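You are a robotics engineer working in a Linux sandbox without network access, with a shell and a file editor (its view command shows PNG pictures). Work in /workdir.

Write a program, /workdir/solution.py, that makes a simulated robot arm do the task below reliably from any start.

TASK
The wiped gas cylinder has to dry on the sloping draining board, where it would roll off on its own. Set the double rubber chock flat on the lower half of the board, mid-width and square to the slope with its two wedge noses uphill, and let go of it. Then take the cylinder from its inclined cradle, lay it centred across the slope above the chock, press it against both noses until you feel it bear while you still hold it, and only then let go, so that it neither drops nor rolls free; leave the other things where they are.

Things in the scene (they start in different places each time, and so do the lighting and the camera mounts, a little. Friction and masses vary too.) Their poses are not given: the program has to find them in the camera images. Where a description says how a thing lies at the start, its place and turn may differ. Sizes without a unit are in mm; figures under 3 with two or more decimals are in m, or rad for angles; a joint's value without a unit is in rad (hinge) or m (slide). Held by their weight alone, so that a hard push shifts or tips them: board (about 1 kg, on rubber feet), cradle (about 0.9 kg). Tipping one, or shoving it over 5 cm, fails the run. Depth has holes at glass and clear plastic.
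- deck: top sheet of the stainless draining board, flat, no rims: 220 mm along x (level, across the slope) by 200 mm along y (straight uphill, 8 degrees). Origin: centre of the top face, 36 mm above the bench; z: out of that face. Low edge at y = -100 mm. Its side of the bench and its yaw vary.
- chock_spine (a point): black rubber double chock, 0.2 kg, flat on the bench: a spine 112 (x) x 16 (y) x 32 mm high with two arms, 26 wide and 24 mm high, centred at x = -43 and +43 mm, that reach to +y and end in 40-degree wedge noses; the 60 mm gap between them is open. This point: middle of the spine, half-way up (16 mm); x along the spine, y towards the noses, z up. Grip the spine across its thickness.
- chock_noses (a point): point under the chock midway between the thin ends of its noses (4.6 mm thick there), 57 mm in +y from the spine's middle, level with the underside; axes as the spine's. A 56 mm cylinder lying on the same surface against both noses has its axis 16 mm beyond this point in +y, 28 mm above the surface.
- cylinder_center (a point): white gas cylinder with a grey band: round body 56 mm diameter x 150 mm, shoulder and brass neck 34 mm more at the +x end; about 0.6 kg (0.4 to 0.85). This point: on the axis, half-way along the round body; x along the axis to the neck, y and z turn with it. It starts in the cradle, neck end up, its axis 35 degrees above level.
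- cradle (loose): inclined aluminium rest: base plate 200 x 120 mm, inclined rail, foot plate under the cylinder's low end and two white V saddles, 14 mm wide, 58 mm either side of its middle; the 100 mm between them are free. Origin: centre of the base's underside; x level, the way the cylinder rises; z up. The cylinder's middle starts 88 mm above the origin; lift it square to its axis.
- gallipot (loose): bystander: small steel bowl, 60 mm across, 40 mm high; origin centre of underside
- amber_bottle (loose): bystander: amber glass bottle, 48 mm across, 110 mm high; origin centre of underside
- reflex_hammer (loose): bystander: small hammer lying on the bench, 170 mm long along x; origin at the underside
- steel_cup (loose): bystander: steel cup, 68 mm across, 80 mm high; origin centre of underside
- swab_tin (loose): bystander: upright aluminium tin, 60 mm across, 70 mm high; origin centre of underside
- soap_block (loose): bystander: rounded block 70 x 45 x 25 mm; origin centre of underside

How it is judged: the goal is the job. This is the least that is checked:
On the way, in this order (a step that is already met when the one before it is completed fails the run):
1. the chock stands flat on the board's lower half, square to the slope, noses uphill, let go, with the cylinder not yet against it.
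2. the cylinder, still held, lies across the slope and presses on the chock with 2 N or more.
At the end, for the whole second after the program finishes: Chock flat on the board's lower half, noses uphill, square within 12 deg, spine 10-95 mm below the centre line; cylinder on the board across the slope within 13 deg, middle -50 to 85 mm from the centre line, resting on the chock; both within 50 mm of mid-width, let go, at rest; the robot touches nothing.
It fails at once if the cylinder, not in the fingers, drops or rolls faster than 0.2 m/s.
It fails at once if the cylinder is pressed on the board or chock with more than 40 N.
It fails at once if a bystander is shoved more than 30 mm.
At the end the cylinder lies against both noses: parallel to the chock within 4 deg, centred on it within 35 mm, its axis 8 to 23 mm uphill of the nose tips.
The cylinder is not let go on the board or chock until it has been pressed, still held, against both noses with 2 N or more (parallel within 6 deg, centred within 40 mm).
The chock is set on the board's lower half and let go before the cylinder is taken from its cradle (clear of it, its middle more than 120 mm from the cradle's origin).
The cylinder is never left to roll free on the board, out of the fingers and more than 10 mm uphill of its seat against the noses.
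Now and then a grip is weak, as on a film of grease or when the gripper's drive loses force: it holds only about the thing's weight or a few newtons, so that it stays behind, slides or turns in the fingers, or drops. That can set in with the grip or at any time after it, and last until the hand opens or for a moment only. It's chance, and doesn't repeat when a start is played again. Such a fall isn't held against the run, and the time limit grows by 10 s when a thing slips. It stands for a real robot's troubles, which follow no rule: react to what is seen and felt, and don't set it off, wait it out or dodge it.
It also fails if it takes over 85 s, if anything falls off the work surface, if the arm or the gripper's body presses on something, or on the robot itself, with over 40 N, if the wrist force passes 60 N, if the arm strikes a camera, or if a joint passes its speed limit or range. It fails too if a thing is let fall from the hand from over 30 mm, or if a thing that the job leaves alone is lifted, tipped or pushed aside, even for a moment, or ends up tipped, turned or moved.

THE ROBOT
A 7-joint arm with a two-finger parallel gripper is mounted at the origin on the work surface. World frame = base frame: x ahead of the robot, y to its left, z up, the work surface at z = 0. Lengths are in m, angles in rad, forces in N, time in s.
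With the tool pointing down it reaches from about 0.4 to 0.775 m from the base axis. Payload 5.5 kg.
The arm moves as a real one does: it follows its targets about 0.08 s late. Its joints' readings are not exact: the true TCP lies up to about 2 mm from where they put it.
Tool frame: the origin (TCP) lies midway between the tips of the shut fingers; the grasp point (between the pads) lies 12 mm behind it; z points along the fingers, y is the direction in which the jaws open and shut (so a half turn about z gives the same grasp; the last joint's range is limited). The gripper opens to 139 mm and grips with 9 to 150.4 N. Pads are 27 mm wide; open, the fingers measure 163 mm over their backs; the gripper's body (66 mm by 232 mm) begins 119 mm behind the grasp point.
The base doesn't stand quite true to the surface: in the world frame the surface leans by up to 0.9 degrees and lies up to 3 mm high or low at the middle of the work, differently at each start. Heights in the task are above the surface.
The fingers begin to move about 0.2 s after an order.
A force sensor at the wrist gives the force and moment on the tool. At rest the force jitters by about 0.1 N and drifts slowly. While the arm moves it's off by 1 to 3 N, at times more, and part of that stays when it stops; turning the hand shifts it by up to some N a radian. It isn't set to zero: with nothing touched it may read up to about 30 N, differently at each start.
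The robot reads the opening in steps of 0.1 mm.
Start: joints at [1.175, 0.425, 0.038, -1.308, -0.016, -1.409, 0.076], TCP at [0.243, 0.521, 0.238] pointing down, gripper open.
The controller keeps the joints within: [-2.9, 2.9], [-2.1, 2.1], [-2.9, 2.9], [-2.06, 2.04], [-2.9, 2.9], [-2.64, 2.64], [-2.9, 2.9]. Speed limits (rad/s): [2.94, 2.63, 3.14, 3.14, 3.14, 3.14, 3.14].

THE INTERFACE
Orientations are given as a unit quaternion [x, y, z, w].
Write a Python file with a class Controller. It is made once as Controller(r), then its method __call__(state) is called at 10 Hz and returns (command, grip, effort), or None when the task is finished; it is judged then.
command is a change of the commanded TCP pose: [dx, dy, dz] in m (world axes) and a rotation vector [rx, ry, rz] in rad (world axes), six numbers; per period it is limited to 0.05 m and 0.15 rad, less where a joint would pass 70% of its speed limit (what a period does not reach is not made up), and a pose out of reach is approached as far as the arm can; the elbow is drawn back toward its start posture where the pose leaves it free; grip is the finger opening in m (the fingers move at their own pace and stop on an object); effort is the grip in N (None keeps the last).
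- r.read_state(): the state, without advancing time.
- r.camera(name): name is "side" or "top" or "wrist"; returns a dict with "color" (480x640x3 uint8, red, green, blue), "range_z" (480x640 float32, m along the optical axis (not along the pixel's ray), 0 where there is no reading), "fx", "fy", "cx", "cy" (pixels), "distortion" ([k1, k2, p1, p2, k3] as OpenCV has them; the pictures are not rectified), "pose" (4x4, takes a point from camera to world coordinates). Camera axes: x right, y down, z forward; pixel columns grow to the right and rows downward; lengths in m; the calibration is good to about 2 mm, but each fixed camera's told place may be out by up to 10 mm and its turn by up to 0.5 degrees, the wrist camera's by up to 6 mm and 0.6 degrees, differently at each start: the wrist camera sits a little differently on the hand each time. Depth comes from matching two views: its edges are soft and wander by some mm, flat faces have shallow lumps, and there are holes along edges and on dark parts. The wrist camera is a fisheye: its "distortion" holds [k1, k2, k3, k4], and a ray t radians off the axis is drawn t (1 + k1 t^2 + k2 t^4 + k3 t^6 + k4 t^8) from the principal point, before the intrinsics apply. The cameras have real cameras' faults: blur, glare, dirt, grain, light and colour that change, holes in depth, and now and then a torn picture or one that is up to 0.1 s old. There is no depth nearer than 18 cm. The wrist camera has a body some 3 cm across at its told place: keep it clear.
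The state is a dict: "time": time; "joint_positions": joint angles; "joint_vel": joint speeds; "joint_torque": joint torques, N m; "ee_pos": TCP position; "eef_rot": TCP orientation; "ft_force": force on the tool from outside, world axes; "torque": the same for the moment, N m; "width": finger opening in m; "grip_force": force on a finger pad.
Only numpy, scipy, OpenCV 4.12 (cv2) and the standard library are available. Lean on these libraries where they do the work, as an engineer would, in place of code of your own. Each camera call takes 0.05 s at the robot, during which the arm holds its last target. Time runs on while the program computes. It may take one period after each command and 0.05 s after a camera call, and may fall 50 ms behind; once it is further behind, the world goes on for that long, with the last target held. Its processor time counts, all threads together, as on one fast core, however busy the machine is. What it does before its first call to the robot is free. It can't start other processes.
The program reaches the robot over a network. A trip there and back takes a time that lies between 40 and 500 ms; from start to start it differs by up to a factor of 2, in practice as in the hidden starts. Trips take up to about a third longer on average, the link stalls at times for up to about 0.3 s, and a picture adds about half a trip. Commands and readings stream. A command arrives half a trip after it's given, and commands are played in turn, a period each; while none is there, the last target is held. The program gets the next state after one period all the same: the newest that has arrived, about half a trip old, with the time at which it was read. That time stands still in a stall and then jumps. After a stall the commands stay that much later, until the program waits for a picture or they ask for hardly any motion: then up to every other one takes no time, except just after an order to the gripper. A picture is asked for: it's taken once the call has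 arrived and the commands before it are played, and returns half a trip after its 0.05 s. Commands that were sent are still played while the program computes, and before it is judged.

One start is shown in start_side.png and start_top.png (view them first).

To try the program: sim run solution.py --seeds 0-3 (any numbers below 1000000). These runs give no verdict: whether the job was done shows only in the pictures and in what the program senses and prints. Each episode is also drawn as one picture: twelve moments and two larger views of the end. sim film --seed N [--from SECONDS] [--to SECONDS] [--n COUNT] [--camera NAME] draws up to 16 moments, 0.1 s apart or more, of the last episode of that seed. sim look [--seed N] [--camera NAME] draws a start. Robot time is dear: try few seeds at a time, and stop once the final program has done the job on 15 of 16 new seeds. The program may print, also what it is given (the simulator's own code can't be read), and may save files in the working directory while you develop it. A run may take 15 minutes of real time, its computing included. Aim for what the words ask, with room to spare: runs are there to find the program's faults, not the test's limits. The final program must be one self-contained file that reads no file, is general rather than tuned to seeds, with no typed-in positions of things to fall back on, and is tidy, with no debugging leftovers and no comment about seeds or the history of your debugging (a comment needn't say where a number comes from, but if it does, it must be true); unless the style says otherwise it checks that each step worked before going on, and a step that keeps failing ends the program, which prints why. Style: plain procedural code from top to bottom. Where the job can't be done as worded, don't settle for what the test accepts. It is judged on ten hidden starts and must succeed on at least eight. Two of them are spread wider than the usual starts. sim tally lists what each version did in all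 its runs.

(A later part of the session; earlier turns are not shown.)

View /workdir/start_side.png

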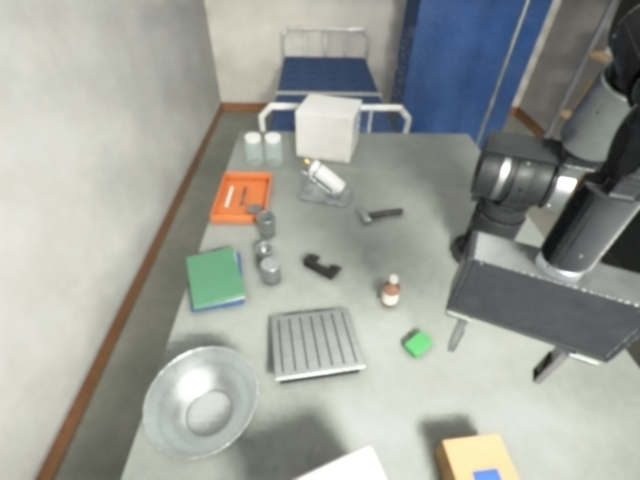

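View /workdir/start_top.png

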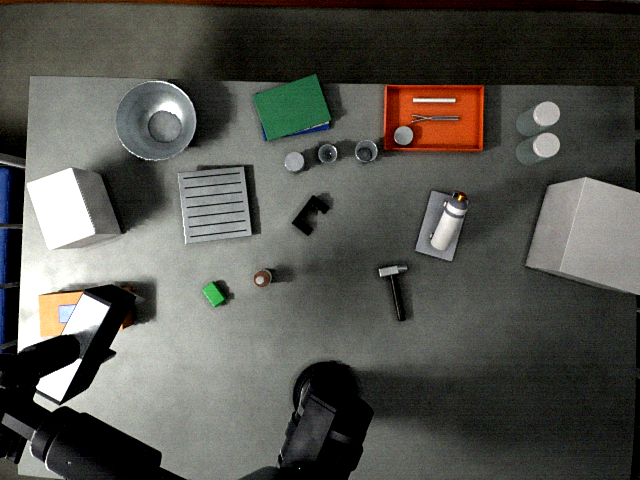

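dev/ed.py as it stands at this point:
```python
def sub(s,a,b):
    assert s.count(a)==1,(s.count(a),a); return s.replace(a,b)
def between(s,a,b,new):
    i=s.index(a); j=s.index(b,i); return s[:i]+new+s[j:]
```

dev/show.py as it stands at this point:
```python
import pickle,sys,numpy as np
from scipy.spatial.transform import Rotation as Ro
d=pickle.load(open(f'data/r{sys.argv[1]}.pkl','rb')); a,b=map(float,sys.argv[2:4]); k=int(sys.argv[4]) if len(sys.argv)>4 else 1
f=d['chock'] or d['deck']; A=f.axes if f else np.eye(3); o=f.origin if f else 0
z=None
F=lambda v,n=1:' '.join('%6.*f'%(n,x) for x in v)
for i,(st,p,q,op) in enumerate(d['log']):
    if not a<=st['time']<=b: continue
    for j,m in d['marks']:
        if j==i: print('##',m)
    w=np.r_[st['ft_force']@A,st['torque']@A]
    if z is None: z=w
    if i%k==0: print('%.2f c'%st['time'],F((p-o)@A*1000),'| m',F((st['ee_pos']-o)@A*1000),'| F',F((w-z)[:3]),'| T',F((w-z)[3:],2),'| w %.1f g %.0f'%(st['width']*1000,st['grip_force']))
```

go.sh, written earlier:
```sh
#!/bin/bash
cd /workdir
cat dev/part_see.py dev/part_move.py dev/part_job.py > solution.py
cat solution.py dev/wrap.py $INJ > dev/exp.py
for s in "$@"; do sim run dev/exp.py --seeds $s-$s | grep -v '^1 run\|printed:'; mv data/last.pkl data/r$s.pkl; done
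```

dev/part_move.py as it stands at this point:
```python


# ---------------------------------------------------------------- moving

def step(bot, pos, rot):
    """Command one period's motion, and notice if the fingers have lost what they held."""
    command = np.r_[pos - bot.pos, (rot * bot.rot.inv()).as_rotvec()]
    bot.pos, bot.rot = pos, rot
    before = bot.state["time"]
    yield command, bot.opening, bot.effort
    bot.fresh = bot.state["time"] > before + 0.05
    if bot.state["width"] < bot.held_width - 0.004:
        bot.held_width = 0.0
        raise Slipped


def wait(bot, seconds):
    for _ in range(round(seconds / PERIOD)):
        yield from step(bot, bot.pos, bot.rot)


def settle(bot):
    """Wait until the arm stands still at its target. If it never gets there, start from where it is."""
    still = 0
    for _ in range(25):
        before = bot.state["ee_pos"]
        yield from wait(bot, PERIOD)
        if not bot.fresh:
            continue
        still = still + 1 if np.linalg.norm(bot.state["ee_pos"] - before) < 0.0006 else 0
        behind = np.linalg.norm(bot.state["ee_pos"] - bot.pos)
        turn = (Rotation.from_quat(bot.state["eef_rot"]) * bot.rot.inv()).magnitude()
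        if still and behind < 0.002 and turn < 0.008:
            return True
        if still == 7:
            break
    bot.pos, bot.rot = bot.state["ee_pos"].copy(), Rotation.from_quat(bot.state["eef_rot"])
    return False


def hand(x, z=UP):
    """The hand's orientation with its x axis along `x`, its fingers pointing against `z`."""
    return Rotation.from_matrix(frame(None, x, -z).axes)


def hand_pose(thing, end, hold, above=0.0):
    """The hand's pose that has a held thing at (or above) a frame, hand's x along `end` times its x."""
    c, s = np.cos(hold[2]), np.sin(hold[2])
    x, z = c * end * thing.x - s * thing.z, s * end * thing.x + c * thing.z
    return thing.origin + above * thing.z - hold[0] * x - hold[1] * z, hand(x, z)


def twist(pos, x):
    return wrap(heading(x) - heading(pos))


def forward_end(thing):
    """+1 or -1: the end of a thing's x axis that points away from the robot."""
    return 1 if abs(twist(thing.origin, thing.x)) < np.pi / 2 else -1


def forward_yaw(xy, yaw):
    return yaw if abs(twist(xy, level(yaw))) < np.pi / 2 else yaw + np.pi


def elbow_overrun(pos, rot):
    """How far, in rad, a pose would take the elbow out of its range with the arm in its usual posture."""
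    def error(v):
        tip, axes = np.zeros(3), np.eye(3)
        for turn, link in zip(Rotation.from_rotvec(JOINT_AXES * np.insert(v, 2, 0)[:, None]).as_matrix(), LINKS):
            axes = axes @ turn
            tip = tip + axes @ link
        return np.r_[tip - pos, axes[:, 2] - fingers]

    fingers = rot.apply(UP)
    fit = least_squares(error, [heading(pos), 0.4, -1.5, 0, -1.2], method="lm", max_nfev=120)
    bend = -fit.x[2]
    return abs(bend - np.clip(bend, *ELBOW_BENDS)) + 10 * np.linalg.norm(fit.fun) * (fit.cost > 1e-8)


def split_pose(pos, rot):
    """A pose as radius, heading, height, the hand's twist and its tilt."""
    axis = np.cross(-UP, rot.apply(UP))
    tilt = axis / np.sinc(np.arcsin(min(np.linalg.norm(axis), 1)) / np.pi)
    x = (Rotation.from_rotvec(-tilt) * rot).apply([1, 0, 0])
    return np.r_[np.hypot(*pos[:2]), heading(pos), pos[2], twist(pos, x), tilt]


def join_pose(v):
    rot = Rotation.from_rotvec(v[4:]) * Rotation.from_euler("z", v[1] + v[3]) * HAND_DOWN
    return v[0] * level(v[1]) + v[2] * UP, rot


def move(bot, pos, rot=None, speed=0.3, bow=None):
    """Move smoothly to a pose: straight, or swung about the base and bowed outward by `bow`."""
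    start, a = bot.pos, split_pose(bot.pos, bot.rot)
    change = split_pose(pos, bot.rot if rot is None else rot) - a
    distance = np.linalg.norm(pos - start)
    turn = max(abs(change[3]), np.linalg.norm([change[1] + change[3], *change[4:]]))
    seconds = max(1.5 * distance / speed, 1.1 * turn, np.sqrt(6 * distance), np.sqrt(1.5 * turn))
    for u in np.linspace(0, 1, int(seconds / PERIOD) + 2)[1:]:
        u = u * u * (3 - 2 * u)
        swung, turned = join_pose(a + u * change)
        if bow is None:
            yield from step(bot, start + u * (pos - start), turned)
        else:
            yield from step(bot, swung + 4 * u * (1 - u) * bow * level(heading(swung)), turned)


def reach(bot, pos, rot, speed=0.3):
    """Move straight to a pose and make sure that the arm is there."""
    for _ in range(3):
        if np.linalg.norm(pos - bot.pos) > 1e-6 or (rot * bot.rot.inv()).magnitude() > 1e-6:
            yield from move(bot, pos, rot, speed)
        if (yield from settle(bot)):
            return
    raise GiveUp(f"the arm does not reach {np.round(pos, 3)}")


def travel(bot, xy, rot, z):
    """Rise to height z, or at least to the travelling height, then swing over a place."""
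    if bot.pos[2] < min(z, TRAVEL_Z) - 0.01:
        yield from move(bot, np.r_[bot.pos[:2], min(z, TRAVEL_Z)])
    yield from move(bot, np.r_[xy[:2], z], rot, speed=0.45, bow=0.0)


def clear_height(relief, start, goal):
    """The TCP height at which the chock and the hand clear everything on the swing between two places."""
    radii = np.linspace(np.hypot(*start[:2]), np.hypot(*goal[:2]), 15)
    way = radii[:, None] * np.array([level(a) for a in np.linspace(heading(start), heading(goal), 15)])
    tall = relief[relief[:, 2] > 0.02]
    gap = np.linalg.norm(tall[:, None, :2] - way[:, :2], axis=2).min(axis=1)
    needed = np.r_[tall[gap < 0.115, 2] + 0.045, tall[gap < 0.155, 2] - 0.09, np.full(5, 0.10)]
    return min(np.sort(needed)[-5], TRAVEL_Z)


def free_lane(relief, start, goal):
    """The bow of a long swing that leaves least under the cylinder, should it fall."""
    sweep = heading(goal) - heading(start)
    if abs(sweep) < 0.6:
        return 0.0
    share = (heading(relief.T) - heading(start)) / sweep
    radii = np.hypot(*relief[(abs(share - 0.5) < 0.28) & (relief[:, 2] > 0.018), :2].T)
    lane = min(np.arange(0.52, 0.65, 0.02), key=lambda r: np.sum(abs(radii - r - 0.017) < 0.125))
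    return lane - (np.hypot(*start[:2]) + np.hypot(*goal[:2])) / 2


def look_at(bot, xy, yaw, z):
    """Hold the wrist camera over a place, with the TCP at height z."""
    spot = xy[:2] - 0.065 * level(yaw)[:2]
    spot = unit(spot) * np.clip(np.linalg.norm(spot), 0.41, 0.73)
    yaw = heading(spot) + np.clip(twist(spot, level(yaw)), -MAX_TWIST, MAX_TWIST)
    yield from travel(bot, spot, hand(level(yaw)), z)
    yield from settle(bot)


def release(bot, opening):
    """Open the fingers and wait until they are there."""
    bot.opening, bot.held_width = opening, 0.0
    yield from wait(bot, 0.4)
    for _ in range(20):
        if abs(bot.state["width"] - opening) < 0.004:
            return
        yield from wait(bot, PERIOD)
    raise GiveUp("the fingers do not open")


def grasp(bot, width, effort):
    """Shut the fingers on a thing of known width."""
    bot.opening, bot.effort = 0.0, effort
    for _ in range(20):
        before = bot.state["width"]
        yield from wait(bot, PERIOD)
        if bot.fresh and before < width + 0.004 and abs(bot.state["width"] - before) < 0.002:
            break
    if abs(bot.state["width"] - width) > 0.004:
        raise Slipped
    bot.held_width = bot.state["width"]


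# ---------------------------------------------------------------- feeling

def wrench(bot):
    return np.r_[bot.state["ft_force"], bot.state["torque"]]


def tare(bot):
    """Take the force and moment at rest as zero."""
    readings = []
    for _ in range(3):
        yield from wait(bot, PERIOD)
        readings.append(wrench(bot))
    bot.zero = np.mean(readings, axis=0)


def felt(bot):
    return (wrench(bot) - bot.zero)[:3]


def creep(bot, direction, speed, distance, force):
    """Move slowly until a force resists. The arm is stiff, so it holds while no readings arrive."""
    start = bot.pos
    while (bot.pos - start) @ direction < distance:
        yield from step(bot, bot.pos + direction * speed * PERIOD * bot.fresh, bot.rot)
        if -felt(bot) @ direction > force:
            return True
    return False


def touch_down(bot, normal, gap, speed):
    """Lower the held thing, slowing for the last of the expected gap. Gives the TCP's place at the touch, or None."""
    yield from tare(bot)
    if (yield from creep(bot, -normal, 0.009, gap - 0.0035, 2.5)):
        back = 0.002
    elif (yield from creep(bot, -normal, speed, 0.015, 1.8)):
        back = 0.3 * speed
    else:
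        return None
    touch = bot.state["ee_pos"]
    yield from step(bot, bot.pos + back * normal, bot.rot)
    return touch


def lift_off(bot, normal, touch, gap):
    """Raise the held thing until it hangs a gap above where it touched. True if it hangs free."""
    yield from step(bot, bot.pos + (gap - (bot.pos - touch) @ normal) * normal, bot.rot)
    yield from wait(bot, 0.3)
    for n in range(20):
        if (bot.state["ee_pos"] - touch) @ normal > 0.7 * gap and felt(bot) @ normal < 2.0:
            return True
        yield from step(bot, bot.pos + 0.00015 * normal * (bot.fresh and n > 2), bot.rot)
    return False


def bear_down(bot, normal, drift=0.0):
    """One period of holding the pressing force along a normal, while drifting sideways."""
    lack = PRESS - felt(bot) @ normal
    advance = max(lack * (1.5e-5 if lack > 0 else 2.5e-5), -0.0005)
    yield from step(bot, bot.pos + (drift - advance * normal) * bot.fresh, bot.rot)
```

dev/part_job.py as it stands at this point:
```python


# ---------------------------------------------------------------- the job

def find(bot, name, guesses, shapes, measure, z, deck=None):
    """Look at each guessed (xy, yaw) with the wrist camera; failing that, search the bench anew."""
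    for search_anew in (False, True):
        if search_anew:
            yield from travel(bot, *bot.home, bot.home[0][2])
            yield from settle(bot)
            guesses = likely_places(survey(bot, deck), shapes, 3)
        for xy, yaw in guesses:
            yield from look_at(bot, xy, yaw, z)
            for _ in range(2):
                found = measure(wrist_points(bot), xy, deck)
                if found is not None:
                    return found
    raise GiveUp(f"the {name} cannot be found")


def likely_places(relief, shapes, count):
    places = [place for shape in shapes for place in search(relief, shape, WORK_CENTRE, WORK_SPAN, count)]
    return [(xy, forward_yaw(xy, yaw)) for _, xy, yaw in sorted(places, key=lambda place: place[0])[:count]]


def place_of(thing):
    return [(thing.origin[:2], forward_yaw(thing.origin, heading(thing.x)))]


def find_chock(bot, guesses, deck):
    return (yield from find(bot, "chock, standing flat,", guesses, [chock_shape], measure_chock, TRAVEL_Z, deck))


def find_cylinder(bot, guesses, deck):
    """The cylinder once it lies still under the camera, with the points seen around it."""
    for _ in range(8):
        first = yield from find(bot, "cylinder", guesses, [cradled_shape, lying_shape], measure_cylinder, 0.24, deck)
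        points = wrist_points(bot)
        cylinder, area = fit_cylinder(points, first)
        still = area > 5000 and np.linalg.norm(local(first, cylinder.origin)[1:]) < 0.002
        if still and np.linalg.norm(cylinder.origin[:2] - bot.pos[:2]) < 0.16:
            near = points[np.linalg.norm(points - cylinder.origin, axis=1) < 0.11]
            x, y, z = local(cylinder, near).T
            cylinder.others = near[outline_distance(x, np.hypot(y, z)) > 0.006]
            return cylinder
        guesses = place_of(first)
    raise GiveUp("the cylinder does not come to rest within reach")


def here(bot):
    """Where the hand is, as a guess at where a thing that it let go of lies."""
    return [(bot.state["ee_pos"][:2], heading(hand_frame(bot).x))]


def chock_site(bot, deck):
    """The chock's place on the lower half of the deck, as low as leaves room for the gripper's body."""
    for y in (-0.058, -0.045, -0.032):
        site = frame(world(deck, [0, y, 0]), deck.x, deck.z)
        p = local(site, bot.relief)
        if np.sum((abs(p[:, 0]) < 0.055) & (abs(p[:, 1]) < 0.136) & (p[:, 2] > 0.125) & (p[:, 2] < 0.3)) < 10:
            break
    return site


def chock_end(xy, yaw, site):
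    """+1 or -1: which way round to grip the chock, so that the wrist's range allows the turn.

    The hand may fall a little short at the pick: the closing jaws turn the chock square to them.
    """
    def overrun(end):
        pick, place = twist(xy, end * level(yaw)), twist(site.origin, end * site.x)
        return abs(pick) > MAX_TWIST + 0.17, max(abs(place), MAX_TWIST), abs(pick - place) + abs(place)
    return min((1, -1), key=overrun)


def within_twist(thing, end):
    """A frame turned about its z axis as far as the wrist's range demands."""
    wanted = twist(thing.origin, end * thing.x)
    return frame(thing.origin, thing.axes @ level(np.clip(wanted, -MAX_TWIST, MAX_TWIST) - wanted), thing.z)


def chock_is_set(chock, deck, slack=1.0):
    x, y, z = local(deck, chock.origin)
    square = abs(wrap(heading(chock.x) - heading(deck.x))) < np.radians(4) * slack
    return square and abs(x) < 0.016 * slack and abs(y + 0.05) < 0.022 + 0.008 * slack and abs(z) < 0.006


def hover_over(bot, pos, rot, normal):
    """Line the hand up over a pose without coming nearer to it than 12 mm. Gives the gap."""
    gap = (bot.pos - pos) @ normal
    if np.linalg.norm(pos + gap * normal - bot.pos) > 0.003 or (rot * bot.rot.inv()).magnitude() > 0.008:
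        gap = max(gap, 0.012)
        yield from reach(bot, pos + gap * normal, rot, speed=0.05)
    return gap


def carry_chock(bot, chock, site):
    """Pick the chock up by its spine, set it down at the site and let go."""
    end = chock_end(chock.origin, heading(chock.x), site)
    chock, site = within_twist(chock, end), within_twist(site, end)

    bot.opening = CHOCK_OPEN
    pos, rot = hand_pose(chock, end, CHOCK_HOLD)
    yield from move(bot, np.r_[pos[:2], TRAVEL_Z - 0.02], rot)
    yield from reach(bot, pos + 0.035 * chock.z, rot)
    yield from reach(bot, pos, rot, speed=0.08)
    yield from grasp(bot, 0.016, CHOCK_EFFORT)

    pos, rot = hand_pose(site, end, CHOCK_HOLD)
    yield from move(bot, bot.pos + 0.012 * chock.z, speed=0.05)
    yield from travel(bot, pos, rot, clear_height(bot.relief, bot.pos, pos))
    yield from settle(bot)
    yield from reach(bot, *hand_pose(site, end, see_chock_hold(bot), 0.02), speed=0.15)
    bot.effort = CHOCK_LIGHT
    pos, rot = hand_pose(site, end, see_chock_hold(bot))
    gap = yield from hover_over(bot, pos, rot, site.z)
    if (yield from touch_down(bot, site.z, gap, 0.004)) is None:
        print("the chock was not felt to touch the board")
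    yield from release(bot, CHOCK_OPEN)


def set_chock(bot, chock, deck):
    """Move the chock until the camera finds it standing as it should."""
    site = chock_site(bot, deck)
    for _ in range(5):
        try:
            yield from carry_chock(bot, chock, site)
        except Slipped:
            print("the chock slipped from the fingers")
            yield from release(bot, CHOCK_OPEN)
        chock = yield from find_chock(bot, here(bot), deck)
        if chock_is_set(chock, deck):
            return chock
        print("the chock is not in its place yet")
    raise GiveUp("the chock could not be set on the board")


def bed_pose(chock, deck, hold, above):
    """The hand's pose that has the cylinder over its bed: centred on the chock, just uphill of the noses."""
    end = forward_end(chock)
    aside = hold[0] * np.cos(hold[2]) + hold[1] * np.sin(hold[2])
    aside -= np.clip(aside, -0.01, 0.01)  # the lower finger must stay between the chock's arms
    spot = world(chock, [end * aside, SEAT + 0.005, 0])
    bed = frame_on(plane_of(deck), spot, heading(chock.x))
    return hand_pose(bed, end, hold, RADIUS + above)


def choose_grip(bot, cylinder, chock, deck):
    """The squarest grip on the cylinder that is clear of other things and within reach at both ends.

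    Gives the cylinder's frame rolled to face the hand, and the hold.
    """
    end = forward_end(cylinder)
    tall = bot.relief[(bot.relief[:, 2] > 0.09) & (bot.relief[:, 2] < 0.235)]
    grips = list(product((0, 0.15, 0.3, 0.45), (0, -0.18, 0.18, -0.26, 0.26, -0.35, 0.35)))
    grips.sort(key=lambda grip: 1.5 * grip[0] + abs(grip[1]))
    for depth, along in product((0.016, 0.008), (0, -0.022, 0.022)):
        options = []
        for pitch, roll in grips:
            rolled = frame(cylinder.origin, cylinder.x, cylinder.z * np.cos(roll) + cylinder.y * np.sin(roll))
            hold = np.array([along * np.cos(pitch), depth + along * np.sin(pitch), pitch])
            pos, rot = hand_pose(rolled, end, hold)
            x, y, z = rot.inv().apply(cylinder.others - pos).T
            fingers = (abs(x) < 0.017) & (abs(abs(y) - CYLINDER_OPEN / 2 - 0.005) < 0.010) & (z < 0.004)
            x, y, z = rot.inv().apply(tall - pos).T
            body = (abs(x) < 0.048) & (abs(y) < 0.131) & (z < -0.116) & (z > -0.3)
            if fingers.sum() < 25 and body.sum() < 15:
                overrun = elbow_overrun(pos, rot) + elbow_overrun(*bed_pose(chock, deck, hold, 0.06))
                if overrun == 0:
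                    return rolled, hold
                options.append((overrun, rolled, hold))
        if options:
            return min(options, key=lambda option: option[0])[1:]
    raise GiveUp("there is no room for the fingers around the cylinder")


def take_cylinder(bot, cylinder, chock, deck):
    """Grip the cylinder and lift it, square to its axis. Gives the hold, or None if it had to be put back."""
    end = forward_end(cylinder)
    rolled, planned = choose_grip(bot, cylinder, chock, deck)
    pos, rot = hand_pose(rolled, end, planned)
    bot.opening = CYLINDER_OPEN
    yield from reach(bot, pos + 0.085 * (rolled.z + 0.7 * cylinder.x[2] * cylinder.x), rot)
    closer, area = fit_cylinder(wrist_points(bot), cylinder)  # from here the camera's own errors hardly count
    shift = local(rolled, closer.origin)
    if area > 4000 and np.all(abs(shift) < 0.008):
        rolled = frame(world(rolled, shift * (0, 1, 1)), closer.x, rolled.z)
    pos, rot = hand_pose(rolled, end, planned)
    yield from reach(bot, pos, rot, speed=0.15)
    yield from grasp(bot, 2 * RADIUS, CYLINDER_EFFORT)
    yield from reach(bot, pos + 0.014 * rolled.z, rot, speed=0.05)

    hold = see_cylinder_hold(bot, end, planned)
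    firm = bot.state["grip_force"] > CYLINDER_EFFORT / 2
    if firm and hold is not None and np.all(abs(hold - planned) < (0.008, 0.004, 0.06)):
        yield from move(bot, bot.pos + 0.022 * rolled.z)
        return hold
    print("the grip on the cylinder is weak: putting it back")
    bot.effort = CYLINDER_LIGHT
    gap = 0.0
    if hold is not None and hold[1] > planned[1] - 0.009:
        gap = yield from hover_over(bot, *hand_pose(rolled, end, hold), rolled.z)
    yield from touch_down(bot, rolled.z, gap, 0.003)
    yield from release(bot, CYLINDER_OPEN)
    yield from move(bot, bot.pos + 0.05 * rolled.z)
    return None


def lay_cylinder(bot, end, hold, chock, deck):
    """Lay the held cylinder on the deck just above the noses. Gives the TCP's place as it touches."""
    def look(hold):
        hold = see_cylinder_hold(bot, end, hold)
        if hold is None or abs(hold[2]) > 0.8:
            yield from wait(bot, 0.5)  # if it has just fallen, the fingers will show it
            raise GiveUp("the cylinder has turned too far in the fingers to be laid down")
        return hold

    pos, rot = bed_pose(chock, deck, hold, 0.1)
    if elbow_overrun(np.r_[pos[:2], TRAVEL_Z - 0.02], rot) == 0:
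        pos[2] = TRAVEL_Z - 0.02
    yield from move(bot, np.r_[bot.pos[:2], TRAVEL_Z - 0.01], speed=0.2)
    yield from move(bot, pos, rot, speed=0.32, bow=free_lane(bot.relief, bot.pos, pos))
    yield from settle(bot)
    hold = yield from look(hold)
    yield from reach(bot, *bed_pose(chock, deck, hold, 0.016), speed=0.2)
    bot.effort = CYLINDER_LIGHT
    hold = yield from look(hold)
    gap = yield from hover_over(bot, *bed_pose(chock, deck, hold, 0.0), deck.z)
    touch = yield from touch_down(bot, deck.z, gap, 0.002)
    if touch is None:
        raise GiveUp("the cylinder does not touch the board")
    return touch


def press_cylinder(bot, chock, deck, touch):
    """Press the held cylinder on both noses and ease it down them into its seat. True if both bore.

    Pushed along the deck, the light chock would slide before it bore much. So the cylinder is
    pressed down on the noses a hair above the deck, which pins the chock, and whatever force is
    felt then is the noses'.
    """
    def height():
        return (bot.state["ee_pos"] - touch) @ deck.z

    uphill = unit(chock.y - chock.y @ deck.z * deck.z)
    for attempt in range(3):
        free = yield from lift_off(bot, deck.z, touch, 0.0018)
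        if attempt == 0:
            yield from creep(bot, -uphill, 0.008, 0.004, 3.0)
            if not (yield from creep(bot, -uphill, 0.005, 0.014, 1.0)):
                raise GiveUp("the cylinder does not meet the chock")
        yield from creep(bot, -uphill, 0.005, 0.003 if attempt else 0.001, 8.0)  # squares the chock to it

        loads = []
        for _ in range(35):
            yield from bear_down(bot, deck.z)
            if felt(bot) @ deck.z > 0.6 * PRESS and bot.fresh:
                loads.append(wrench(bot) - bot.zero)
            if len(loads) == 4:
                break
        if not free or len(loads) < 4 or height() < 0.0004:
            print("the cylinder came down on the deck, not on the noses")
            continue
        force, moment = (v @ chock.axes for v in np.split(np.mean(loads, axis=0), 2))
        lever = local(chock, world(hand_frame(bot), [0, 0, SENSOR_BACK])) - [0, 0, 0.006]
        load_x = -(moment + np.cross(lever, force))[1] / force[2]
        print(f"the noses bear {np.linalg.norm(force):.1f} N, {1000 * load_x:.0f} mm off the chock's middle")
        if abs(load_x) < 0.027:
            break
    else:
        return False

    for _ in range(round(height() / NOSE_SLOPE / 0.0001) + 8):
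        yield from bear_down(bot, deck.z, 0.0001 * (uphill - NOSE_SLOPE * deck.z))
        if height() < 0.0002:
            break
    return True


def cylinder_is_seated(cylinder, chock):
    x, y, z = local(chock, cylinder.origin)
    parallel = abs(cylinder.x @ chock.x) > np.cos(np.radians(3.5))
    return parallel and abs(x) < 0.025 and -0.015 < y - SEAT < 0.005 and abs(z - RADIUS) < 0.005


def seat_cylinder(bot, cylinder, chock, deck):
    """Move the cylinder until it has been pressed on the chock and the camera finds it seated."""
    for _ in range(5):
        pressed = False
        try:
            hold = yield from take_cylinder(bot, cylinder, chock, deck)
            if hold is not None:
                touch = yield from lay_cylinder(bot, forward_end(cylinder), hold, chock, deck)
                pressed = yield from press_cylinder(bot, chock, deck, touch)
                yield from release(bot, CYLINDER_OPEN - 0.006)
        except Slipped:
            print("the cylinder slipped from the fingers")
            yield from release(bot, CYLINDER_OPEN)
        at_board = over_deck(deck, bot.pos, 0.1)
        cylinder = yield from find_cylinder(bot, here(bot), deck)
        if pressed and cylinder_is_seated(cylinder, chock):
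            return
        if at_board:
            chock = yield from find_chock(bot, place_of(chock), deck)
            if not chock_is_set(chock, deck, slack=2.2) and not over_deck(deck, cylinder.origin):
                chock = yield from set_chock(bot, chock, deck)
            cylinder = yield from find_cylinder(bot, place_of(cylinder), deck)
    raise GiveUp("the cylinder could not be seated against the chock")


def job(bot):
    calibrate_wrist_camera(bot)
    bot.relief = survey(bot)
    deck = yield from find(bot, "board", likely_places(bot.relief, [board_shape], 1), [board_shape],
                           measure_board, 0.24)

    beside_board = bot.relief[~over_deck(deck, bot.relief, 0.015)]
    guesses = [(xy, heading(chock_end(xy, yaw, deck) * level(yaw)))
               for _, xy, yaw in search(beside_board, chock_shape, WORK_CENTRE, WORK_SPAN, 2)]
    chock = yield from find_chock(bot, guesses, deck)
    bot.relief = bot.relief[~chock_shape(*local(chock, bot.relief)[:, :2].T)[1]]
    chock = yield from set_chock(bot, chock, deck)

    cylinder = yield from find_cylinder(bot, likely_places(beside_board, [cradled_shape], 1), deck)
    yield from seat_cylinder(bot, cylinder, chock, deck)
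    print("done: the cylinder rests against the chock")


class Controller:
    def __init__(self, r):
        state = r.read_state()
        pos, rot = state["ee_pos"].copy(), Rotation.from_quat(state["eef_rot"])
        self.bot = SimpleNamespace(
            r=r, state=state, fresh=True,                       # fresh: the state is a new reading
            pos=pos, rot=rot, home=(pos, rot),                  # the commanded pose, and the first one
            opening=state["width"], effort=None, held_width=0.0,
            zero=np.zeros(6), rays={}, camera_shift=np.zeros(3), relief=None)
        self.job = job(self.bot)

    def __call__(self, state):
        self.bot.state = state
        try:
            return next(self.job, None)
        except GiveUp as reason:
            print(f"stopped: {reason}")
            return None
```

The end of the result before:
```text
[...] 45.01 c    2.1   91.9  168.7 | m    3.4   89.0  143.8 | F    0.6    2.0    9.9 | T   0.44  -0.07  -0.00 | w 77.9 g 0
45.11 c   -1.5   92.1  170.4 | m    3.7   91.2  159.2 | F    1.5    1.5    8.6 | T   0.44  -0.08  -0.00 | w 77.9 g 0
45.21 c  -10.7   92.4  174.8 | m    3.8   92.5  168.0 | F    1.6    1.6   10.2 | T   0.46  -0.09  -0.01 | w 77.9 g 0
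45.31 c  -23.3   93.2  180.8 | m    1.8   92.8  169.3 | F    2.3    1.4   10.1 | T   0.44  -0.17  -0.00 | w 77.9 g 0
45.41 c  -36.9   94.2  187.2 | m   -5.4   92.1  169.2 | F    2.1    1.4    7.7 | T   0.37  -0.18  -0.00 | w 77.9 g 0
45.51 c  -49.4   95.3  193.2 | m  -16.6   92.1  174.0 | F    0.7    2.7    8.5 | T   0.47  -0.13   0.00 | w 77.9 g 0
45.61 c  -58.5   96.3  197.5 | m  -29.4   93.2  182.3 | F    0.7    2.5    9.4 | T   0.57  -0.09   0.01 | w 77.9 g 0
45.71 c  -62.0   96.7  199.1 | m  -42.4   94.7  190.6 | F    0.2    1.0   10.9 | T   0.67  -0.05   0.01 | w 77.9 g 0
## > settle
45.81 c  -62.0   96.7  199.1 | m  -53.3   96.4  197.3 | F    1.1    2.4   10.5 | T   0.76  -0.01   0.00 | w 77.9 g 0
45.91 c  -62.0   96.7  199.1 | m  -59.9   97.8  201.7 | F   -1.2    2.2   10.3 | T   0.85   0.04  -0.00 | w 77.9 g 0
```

```bash
cd /workdir; python3 - <<'E'
import sys; sys.path.insert(0,'dev')
from ed import *
s=open('dev/part_move.py').read()
s=s[:s.index("def bear_down")]+'''def bear_down(bot, normal):
    """Press along a normal until the force has stood for a moment. Gives the mean wrench, or None."""
    loads = []
    for _ in range(40):
        lack = PRESS - felt(bot) @ normal
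        yield from step(bot, bot.pos - 1.5e-5 * lack * normal * bot.fresh, bot.rot)
        if felt(bot) @ normal > 0.6 * PRESS and bot.fresh:
            loads.append(wrench(bot) - bot.zero)
        if len(loads) == 4:
            return np.mean(loads, axis=0)
    return None
'''
open('dev/part_move.py','w').write(s)
s=open('dev/part_job.py').read()
s=between(s,"        loads = []\n","            print(\"the cylinder came",'''        load = yield from bear_down(bot, deck.z)
        if not free or load is None or height() < 0.0004:
''')
s=sub(s,"np.split(np.mean(loads, axis=0), 2))","np.split(load, 2))")
s=between(s,"    for _ in range(round(height() / NOSE","    return True\n\n\ndef cylinder_is",'''    # Give way uphill only while the noses are loaded, so that it meets the deck still bearing on them.
    seat = bot.state["ee_pos"] @ uphill + height() / NOSE_SLOPE
    for _ in range(45):
        load = felt(bot) @ deck.z
        to_go = seat - bot.state["ee_pos"] @ uphill
        if load > 0.6 * PRESS and (height() < 0.0001 or to_go < -0.0003):
            break
        give = 0.0001 * (load > (0.7 if to_go > 0.0006 else 1.4) * PRESS and bot.pos @ uphill < seat + 0.0005)
        lower = 0.00008 if load < 1.4 * PRESS else 0.0 if load < 3 * PRESS else -0.0001
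        yield from step(bot, bot.pos + (give * uphill - lower * deck.z) * bot.fresh, bot.rot)
''')
open('dev/part_job.py','w').write(s)
E
(cat dev/inj.py; echo "_RULES=[('cyl',.05,.06,lambda b,d:d<.36)]") > dev/inj1.py
INJ=dev/inj1.py dev/go.sh 0 10 5
```

```text
seed 0: ran (61.18 s, 3.52 s of it while the program computed)
  peaks (forces smoothed over 0.04 s; joint_speed as a share of its limit): {'wrist_N': 9.42, 'joint_speed': 0.46}
    3.0  . measure_board [0.51  0.299 0.046] yaw -13.4
    5.8  . measure_chock [ 0.495 -0.034  0.006] yaw 49.9
    19.1  . measure_chock [0.495 0.246 0.037] yaw -13.5 ON DECK [-0.002 -0.056  0.   ] -0.1
    22.0  . measure_cylinder [ 0.546 -0.281  0.092] yaw 21.8
    22.3  . choose_grip roll -0.00 hold [0.    0.016 0.   ]
    26.6  . see_cylinder_hold [-0.002  0.016 -0.002]
    27.9  . free_lane -0.082
    28.9 INJECT cyl [ 0.523 -0.046  0.196]
    29.4  . grip force 0.0 weak True
    29.9 the cylinder slipped from the fingers
    29.9  . grip force 0.0 weak False
    32.8  . measure_cylinder [0.519 0.152 0.035] yaw -4.5
    34.5  . measure_chock [0.495 0.245 0.037] yaw -13.3 ON DECK [-0.002 -0.056  0.   ] 0.0
    35.9  . measure_cylinder [0.52  0.152 0.035] yaw -4.4
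    36.6  . choose_grip roll -0.26 hold [0.    0.008 0.   ]
    40.8  . see_cylinder_hold [ 0.     0.007 -0.002]
    42.4  . free_lane 0.000
    44.1  . see_cylinder_hold [ 0.001  0.007 -0.004]
    45.5  . see_cylinder_hold [ 0.     0.007 -0.   ]
    53.4 the noses bear 12.0 N, -6 mm off the chock's middle
    59.1  . measure_cylinder [0.509 0.31  0.075] yaw -12.9 VS CHOCK [-0.002  0.071  0.027] 0.4
    59.8 done: the cylinder rests against the chock
    59.8  . q4 -1.92 q7 1.77 max felt 14.9
seed 0 drawn, picture: /workdir/pics/film_40_0.png
seed 10: ran (62.1 s, 3.63 s of it while the program computed)
  peaks (forces smoothed over 0.04 s; joint_speed as a share of its limit): {'wrist_N': 9.32, 'joint_speed': 0.42}
    3.2  . measure_board [0.616 0.235 0.036] yaw -9.6
    5.6  . measure_chock [ 0.445  0.003 -0.001] yaw -42.9
    19.1  . measure_chock [0.607 0.18  0.028] yaw -9.5 ON DECK [ 0.    -0.057  0.   ] 0.1
    22.1  . measure_cylinder [ 0.474 -0.365  0.086] yaw 14.8
    22.4  . choose_grip roll 0.00 hold [0.    0.016 0.   ]
    27.0  . see_cylinder_hold [ 0.001  0.016 -0.003]
    28.2  . free_lane -0.048
    29.5 INJECT cyl [ 0.565 -0.117  0.195]
    29.8  . grip force 0.0 weak True
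    30.3 the cylinder slipped from the fingers
    30.3  . grip force 0.0 weak False
    32.8  . measure_cylinder [0.604 0.02  0.026] yaw -15.2
    35.1  . measure_chock [0.607 0.18  0.028] yaw -9.0 ON DECK [ 0.    -0.057  0.   ] 0.6
    36.6  . measure_cylinder [0.606 0.02  0.026] yaw -15.2
    37.3  . choose_grip roll -0.00 hold [0.    0.016 0.   ]
    41.8  . see_cylinder_hold [-0.     0.016 -0.001]
    43.5  . free_lane 0.000
    45.1  . see_cylinder_hold [-0.001  0.016 -0.001]
    46.7  . see_cylinder_hold [-0.     0.015 -0.002]
    54.2 the noses bear 10.4 N, 5 mm off the chock's middle
    60.0  . measure_cylinder [0.618 0.245 0.066] yaw -9.3 VS CHOCK [0.    0.071 0.027] -0.2
    60.7 done: the cylinder rests against the chock
    60.7  . q4 -1.93 q7 1.81 max felt 13.3
seed 10 drawn, picture: /workdir/pics/film_41_10.png
seed 5: ran (45.79 s, 2.93 s of it while the program computed)
  peaks (forces smoothed over 0.04 s; joint_speed as a share of its limit): {'wrist_N': 8.07, 'joint_speed': 0.46}
    5.0  . settle RESYNC
    5.2  . measure_board [ 0.535 -0.349  0.031] yaw -6.0
    8.9  . measure_chock [0.53  0.108 0.   ] yaw -94.3
    24.4  . measure_chock [ 0.529 -0.406  0.022] yaw -6.8 ON DECK [-0.    -0.058 -0.   ] -0.8
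    27.8  . measure_cylinder [0.543 0.368 0.091] yaw -8.7
    28.1  . choose_grip roll -0.00 hold [0.    0.016 0.   ]
    32.9  . see_cylinder_hold [0.002 0.016 0.002]
    34.2  . free_lane -0.123
    35.8 INJECT cyl [0.52  0.008 0.195]
    36.1  . grip force 0.0 weak True
    36.6 the cylinder slipped from the fingers
    36.6  . grip force 0.0 weak False
    39.0  . measure_cylinder [ 0.497 -0.217  0.024] yaw -6.2
    41.6  . measure_chock [ 0.53  -0.406  0.023] yaw -6.6 ON DECK [ 0.    -0.058  0.   ] -0.5
    43.5  . measure_cylinder [ 0.496 -0.217  0.024] yaw -6.4
    44.3 stopped: there is no room for the fingers around the cylinder
    44.3  . q4 -1.97 q7 2.08 max felt 0.0
seed 5 drawn, picture: /workdir/pics/film_42_5.png
```

View /workdir/pics/film_42_5.png

```bash
cd /workdir; python3 dev/show.py 0 48 57.3 2|cut -c1-130; python3 dev/show.py 10 53.5 58|cut -c1-130
```

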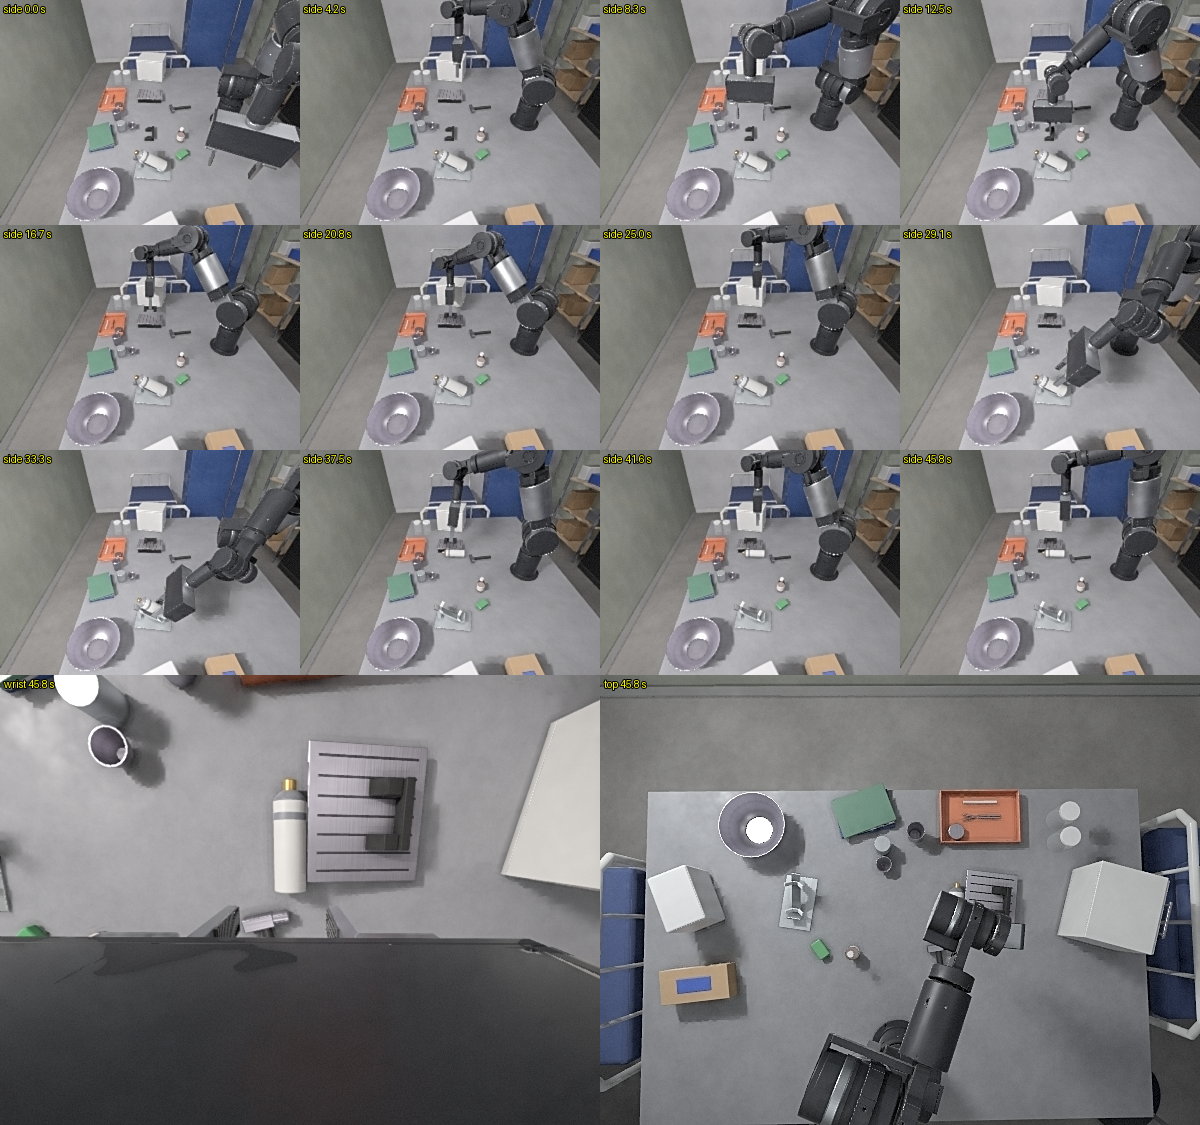

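```text
48.08 c   -0.9   78.0   21.6 | m   -0.7   78.3   22.3 | F    0.0    0.0    0.0 | T   0.00   0.00   0.00 | w 55.7 g 16
48.28 c   -0.9   78.0   21.2 | m   -0.8   78.3   21.9 | F   -0.3   -0.1    0.2 | T  -0.00   0.01   0.00 | w 55.7 g 16
48.48 c   -0.9   78.0   20.8 | m   -0.8   78.3   21.5 | F   -0.0    0.1    0.3 | T  -0.00   0.01   0.00 | w 55.7 g 16
48.68 c   -0.9   78.0   20.4 | m   -0.7   78.3   21.1 | F   -0.1   -0.2    0.2 | T   0.01   0.01   0.00 | w 55.7 g 16
48.88 c   -0.9   78.0   20.0 | m   -0.8   78.3   20.7 | F   -0.2    0.0    0.3 | T   0.00   0.01   0.00 | w 55.7 g 16
49.08 c   -0.9   78.0   19.6 | m   -0.8   78.3   20.3 | F    0.1   -0.1    0.3 | T   0.00   0.01  -0.00 | w 55.7 g 16
49.27 c   -0.9   78.0   20.0 | m   -0.7   78.3   19.9 | F   -0.7    0.1    3.2 | T  -0.01   0.16   0.00 | w 55.7 g 16
## > press_cylinder
## > lift_off
49.48 c   -0.9   78.0   21.7 | m   -0.7   78.3   19.9 | F   -1.1    0.7    6.0 | T   0.18   0.27   0.01 | w 55.7 g 16
49.68 c   -0.9   78.0   21.7 | m   -1.3   77.5   20.5 | F   -0.3   -0.2    0.4 | T  -0.02   0.02  -0.01 | w 55.7 g 16
## > creep
49.88 c   -0.9   77.2   21.7 | m   -0.8   77.9   21.4 | F   -0.0   -0.1    0.2 | T  -0.01  -0.01  -0.00 | w 55.7 g 16
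50.08 c   -0.9   75.6   21.7 | m   -0.7   78.2   21.9 | F    0.3    0.2   -0.0 | T  -0.00   0.01  -0.00 | w 55.7 g 16
50.28 c   -0.9   74.0   21.7 | m   -1.6   76.7   22.1 | F    0.1    0.1   -0.0 | T   0.01   0.03  -0.00 | w 55.7 g 16
## > creep
50.48 c   -0.9   73.0   21.7 | m   -1.1   74.7   22.0 | F   -0.3   -0.1   -0.4 | T  -0.01   0.01   0.01 | w 55.7 g 16
50.68 c   -0.9   72.0   21.7 | m   -0.8   73.5   22.0 | F   -0.3    0.6    0.1 | T   0.00   0.01  -0.00 | w 55.7 g 16
50.88 c   -0.9   71.5   21.7 | m   -0.8   72.4   21.9 | F   -0.6    0.1   -0.0 | T  -0.01   0.02   0.00 | w 55.7 g 16
51.08 c   -0.9   70.5   21.7 | m   -0.7   72.3   22.0 | F   -0.1    0.2    0.2 | T   0.03  -0.00   0.01 | w 55.7 g 16
51.28 c   -0.9   69.5   21.7 | m   -0.8   71.3   21.9 | F   -0.1    0.2    0.4 | T   0.00   0.02   0.00 | w 55.7 g 16
51.48 c   -0.9   68.5   21.7 | m   -0.7   70.3   22.0 | F   -0.2    0.4   -0.3 | T   0.01   0.01  -0.00 | w 55.7 g 16
51.67 c   -0.9   67.5   21.7 | m   -0.7   69.3   22.0 | F   -0.2    0.2    0.1 | T   0.01   0.01   0.00 | w 55.7 g 16
## > creep
51.88 c   -0.9   66.5   21.8 | m   -0.7   68.6   22.0 | F   -0.2    1.3    0.4 | T   0.36  -0.00   0.01 | w 55.7 g 16
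52.08 c   -0.9   66.0   21.7 | m   -0.7   67.5   22.0 | F   -0.2    1.5    0.7 | T   0.41   0.02   0.00 | w 55.7 g 16
52.28 c   -0.9   66.0   21.5 | m   -0.7   66.5   22.0 | F   -0.2    1.4    1.0 | T   0.42   0.02   0.00 | w 55.7 g 16
52.48 c   -0.9   66.0   21.3 | m   -0.7   66.4   22.0 | F   -0.8    1.5    1.9 | T   0.43   0.21   0.01 | w 55.7 g 16
52.67 c   -0.9   66.0   21.2 | m   -0.6   66.4   22.0 | F   -1.6    1.7    2.7 | T   0.46   0.46   0.01 | w 55.7 g 16
52.88 c   -0.9   66.0   21.0 | m   -0.5   66.4   22.0 | F   -1.5    1.6    2.3 | T   0.45   0.44  -0.02 | w 55.7 g 16
53.08 c   -0.9   66.0   20.9 | m   -0.3   66.3   21.9 | F   -2.0    2.6    5.8 | T   0.66   0.57  -0.04 | w 55.7 g 16
53.28 c   -0.9   66.0   21.1 | m   -0.3   66.3   21.7 | F   -2.0    3.0   14.3 | T   0.66   0.57  -0.04 | w 55.7 g 16
## 53.4 the noses bear 12.0 N, -6 mm off the chock's middle
53.48 c   -0.9   66.2   21.1 | m   -0.3   66.3   21.7 | F   -2.0    3.4   14.4 | T   0.75   0.55  -0.04 | w 55.7 g 16
53.68 c   -0.9   66.4   21.1 | m   -0.3   66.3   21.7 | F   -1.4    3.4   14.0 | T   0.72   0.40  -0.04 | w 55.7 g 16
53.88 c   -0.9   66.6   21.1 | m   -0.3   66.3   21.8 | F   -1.4    2.4   12.4 | T   0.49   0.37  -0.02 | w 55.7 g 16
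54.08 c   -0.9   66.8   21.1 | m   -0.3   66.5   21.6 | F   -0.9    2.4   11.6 | T   0.49   0.28  -0.01 | w 55.7 g 16
54.28 c   -0.9   67.0   21.0 | m   -0.2   66.8   21.4 | F   -0.1    1.9    9.4 | T   0.36   0.09  -0.01 | w 55.7 g 16
54.48 c   -0.9   67.2   20.9 | m   -0.3   67.1   21.2 | F    0.5    1.3    6.4 | T   0.27  -0.12   0.00 | w 55.7 g 16
54.68 c   -0.9   67.3   20.7 | m   -0.4   67.3   21.1 | F    1.5    1.5    4.7 | T   0.34  -0.43   0.02 | w 55.7 g 16
54.88 c   -0.9   67.3   20.6 | m   -0.6   67.5   20.9 | F    1.5    1.4    3.8 | T   0.36  -0.43   0.02 | w 55.7 g 16
55.08 c   -0.9   67.4   20.4 | m   -0.7   67.5   20.9 | F    1.3    1.4    5.2 | T   0.30  -0.43   0.01 | w 55.7 g 16
55.28 c   -0.9   67.6   20.2 | m   -0.7   67.6   20.8 | F    1.7    1.7    6.1 | T   0.39  -0.50   0.03 | w 55.7 g 16
55.48 c   -0.9   67.8   20.1 | m   -0.8   67.7   20.6 | F    1.3    1.9    7.7 | T   0.37  -0.40   0.03 | w 55.7 g 16
55.68 c   -0.9   67.9   19.9 | m   -0.9   67.9   20.5 | F    1.2    1.9    8.8 | T   0.40  -0.38   0.02 | w 55.7 g 16
55.88 c   -0.9   68.0   19.8 | m   -0.9   68.0   20.3 | F    1.2    2.3   10.1 | T   0.45  -0.39   0.02 | w 55.7 g 16
56.08 c   -0.9   68.2   19.8 | m   -0.9   68.2   20.2 | F   -0.2    2.2   11.6 | T   0.45   0.05   0.00 | w 55.7 g 16
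56.27 c   -0.9   68.4   19.8 | m   -0.9   68.3   20.1 | F   -0.1    2.1   11.4 | T   0.45  -0.01   0.00 | w 55.7 g 16
## > release
56.48 c   -0.9   68.4   19.8 | m   -0.9   68.4   20.0 | F   -0.8    0.9   12.1 | T   0.14   0.19  -0.02 | w 55.7 g 16
56.68 c   -0.9   68.4   19.8 | m   -0.8   68.5   20.0 | F   -1.3    0.1   12.1 | T  -0.12   0.34  -0.01 | w 55.7 g 16
## > travel
56.88 c   -0.9   69.0   23.8 | m   -0.9   68.5   19.8 | F   -0.4    1.1    7.0 | T   0.29   0.01   0.01 | w 76.7 g 0
57.08 c   -1.1   73.2   50.2 | m   -0.6   68.9   20.1 | F   -0.2    1.2    6.3 | T   0.31  -0.05   0.00 | w 77.9 g 0
57.28 c   -1.4   79.7   90.1 | m   -1.9   70.4   33.5 | F    1.0   -0.2    6.2 | T   0.26   0.01   0.01 | w 77.9 g 0
53.54 c    0.6   66.7   13.8 | m    0.9   67.0   14.9 | F    0.0    0.0    0.0 | T   0.00   0.00   0.00 | w 55.7 g 16
53.64 c    0.6   66.7   13.7 | m    1.1   67.0   14.9 | F    0.4   -0.2   -0.9 | T  -0.06  -0.11  -0.01 | w 55.7 g 16
53.74 c    0.6   66.7   13.6 | m    1.2   66.9   14.9 | F    0.4   -0.3   -1.4 | T  -0.08  -0.14  -0.01 | w 55.7 g 16
53.84 c    0.6   66.7   13.5 | m    1.2   66.9   14.9 | F    0.7   -0.5   -1.6 | T  -0.10  -0.16  -0.01 | w 55.7 g 16
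53.94 c    0.6   66.7   13.5 | m    1.3   66.9   14.9 | F    0.4    0.0    3.3 | T  -0.05  -0.09  -0.02 | w 55.7 g 16
54.04 c    0.6   66.7   13.5 | m    1.3   66.9   14.7 | F    0.5    0.5    6.9 | T   0.03  -0.12  -0.00 | w 55.7 g 16
54.14 c    0.6   66.7   13.6 | m    1.3   67.0   14.6 | F    1.2    0.8    8.4 | T   0.06  -0.26   0.01 | w 55.7 g 16
## 54.2 the noses bear 10.4 N, 5 mm off the chock's middle
54.24 c    0.6   66.8   13.6 | m    1.3   67.1   14.5 | F    1.4    1.1   10.2 | T   0.13  -0.36   0.02 | w 55.7 g 16
54.34 c    0.6   66.9   13.6 | m    1.3   67.1   14.5 | F    1.5    1.3   10.1 | T   0.18  -0.37   0.01 | w 55.7 g 16
54.44 c    0.6   67.0   13.6 | m    1.3   67.1   14.5 | F    1.6    1.0   10.0 | T   0.13  -0.47   0.02 | w 55.7 g 16
54.54 c    0.6   67.1   13.6 | m    1.2   67.1   14.5 | F    2.1    0.8    9.7 | T   0.07  -0.57   0.01 | w 55.7 g 16
54.64 c    0.6   67.2   13.6 | m    1.2   67.1   14.5 | F    2.5    0.5    9.0 | T   0.02  -0.68   0.04 | w 55.7 g 16
54.74 c    0.6   67.3   13.6 | m    1.2   67.2   14.5 | F    2.5    0.8    8.0 | T   0.08  -0.64   0.03 | w 55.7 g 16
54.84 c    0.6   67.4   13.6 | m    1.2   67.4   14.3 | F    2.4    0.7    7.8 | T   0.06  -0.59   0.02 | w 55.7 g 16
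54.94 c    0.6   67.5   13.6 | m    1.2   67.6   14.2 | F    2.5    0.6    7.3 | T   0.04  -0.61   0.03 | w 55.7 g 16
55.04 c    0.6   67.6   13.5 | m    1.2   67.7   14.1 | F    2.5    0.4    6.4 | T  -0.00  -0.64   0.04 | w 55.7 g 16
55.14 c    0.6   67.7   13.4 | m    1.1   67.8   14.0 | F    2.4   -0.1    5.2 | T  -0.05  -0.65   0.04 | w 55.7 g 16
55.24 c    0.6   67.8   13.4 | m    1.1   67.9   14.0 | F    3.3   -0.2    3.8 | T  -0.04  -0.82   0.05 | w 55.7 g 16
55.34 c    0.6   67.9   13.3 | m    1.0   68.0   13.9 | F    3.5    0.0    3.0 | T  -0.01  -0.90   0.05 | w 55.7 g 16
55.44 c    0.6   68.0   13.2 | m    0.9   68.1   13.8 | F    3.5   -0.0    2.5 | T   0.01  -0.92   0.05 | w 55.7 g 16
55.54 c    0.6   68.1   13.1 | m    0.8   68.2   13.8 | F    3.5   -0.2    2.3 | T  -0.01  -0.91   0.05 | w 55.7 g 16
55.64 c    0.6   68.2   13.0 | m    0.7   68.2   13.7 | F    3.3   -0.3    2.2 | T  -0.05  -0.86   0.05 | w 55.7 g 16
55.74 c    0.6   68.3   13.0 | m    0.7   68.3   13.6 | F    2.9   -0.5    2.2 | T  -0.09  -0.80   0.05 | w 55.7 g 16
55.84 c    0.6   68.3   12.9 | m    0.6   68.4   13.6 | F    2.5   -0.6    2.0 | T  -0.14  -0.72   0.04 | w 55.7 g 16
55.94 c    0.6   68.4   12.8 | m    0.6   68.5   13.5 | F    2.5   -0.6    2.3 | T  -0.17  -0.65   0.04 | w 55.7 g 16
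56.04 c    0.6   68.5   12.7 | m    0.6   68.6   13.4 | F    2.4   -0.6    2.7 | T  -0.15  -0.63   0.04 | w 55.7 g 16
56.14 c    0.6   68.6   12.6 | m    0.6   68.6   13.4 | F    2.5   -0.7    2.5 | T  -0.18  -0.60   0.04 | w 55.7 g 16
56.24 c    0.6   68.7   12.6 | m    0.5   68.7   13.3 | F    2.4   -0.6    2.5 | T  -0.18  -0.59   0.05 | w 55.7 g 16
56.34 c    0.6   68.8   12.5 | m    0.5   68.8   13.2 | F    2.3   -0.8    2.3 | T  -0.18  -0.58   0.04 | w 55.7 g 16
56.44 c    0.6   68.8   12.4 | m    0.5   68.9   13.1 | F    2.3   -0.9    2.4 | T  -0.18  -0.59   0.05 | w 55.7 g 16
56.54 c    0.6   68.8   12.3 | m    0.4   69.0   13.1 | F    2.2   -0.7    2.3 | T  -0.18  -0.59   0.05 | w 55.7 g 16
56.64 c    0.6   68.8   12.2 | m    0.4   69.1   13.0 | F    2.4   -0.5    2.8 | T  -0.15  -0.62   0.04 | w 55.7 g 16
56.74 c    0.6   68.8   12.2 | m    0.4   69.1   13.0 | F    2.3   -0.4    3.6 | T  -0.17  -0.61   0.05 | w 55.7 g 16
56.84 c    0.6   68.8   12.1 | m    0.4   69.1   12.9 | F    0.9   -0.3    3.5 | T  -0.14  -0.26   0.02 | w 55.7 g 16
56.94 c    0.6   68.8   12.0 | m    0.5   69.2   12.8 | F    0.2   -0.3    3.9 | T  -0.09  -0.10   0.02 | w 55.7 g 16
57.04 c    0.6   68.8   11.9 | m    0.6   69.4   12.7 | F    0.0   -0.2    4.4 | T  -0.08   0.01  -0.00 | w 55.7 g 16
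57.14 c    0.6   68.8   11.8 | m    0.6   69.4   12.7 | F   -0.5   -0.2    5.3 | T  -0.06   0.15  -0.03 | w 55.7 g 16
## > release
57.24 c    0.6   68.8   11.8 | m    0.7   69.5   12.6 | F   -1.1   -0.0    6.0 | T  -0.02   0.27  -0.06 | w 55.7 g 16
57.34 c    0.6   68.8   11.8 | m    0.7   69.5   12.6 | F   -1.4    0.0    7.2 | T   0.01   0.38  -0.10 | w 55.7 g 16
57.44 c    0.6   68.8   11.8 | m    0.8   69.5   12.6 | F   -1.8   -0.0    7.9 | T   0.01   0.44  -0.11 | w 55.7 g 16
57.54 c    0.6   68.8   11.8 | m    1.0   69.6   12.6 | F    2.0   -0.5    4.0 | T  -0.16  -0.44   0.03 | w 57.9 g 0
## > travel
57.64 c    0.5   69.4   16.3 | m    1.2   69.7   12.4 | F    1.6   -0.8    4.0 | T  -0.14  -0.41   0.04 | w 74.3 g 0
57.74 c    0.4   71.2   28.3 | m    1.2   69.7   12.4 | F    1.5   -0.8    3.8 | T  -0.16  -0.43   0.04 | w 77.5 g 0
57.84 c    0.2   73.9   45.9 | m    0.4   69.3   12.9 | F    1.2   -1.3    2.7 | T  -0.18  -0.46   0.04 | w 77.9 g 0
57.94 c    0.0   77.2   67.4 | m   -1.1   69.6   20.0 | F   -0.7   -2.3    2.7 | T  -0.20  -0.41   0.04 | w 77.9 g 0
```

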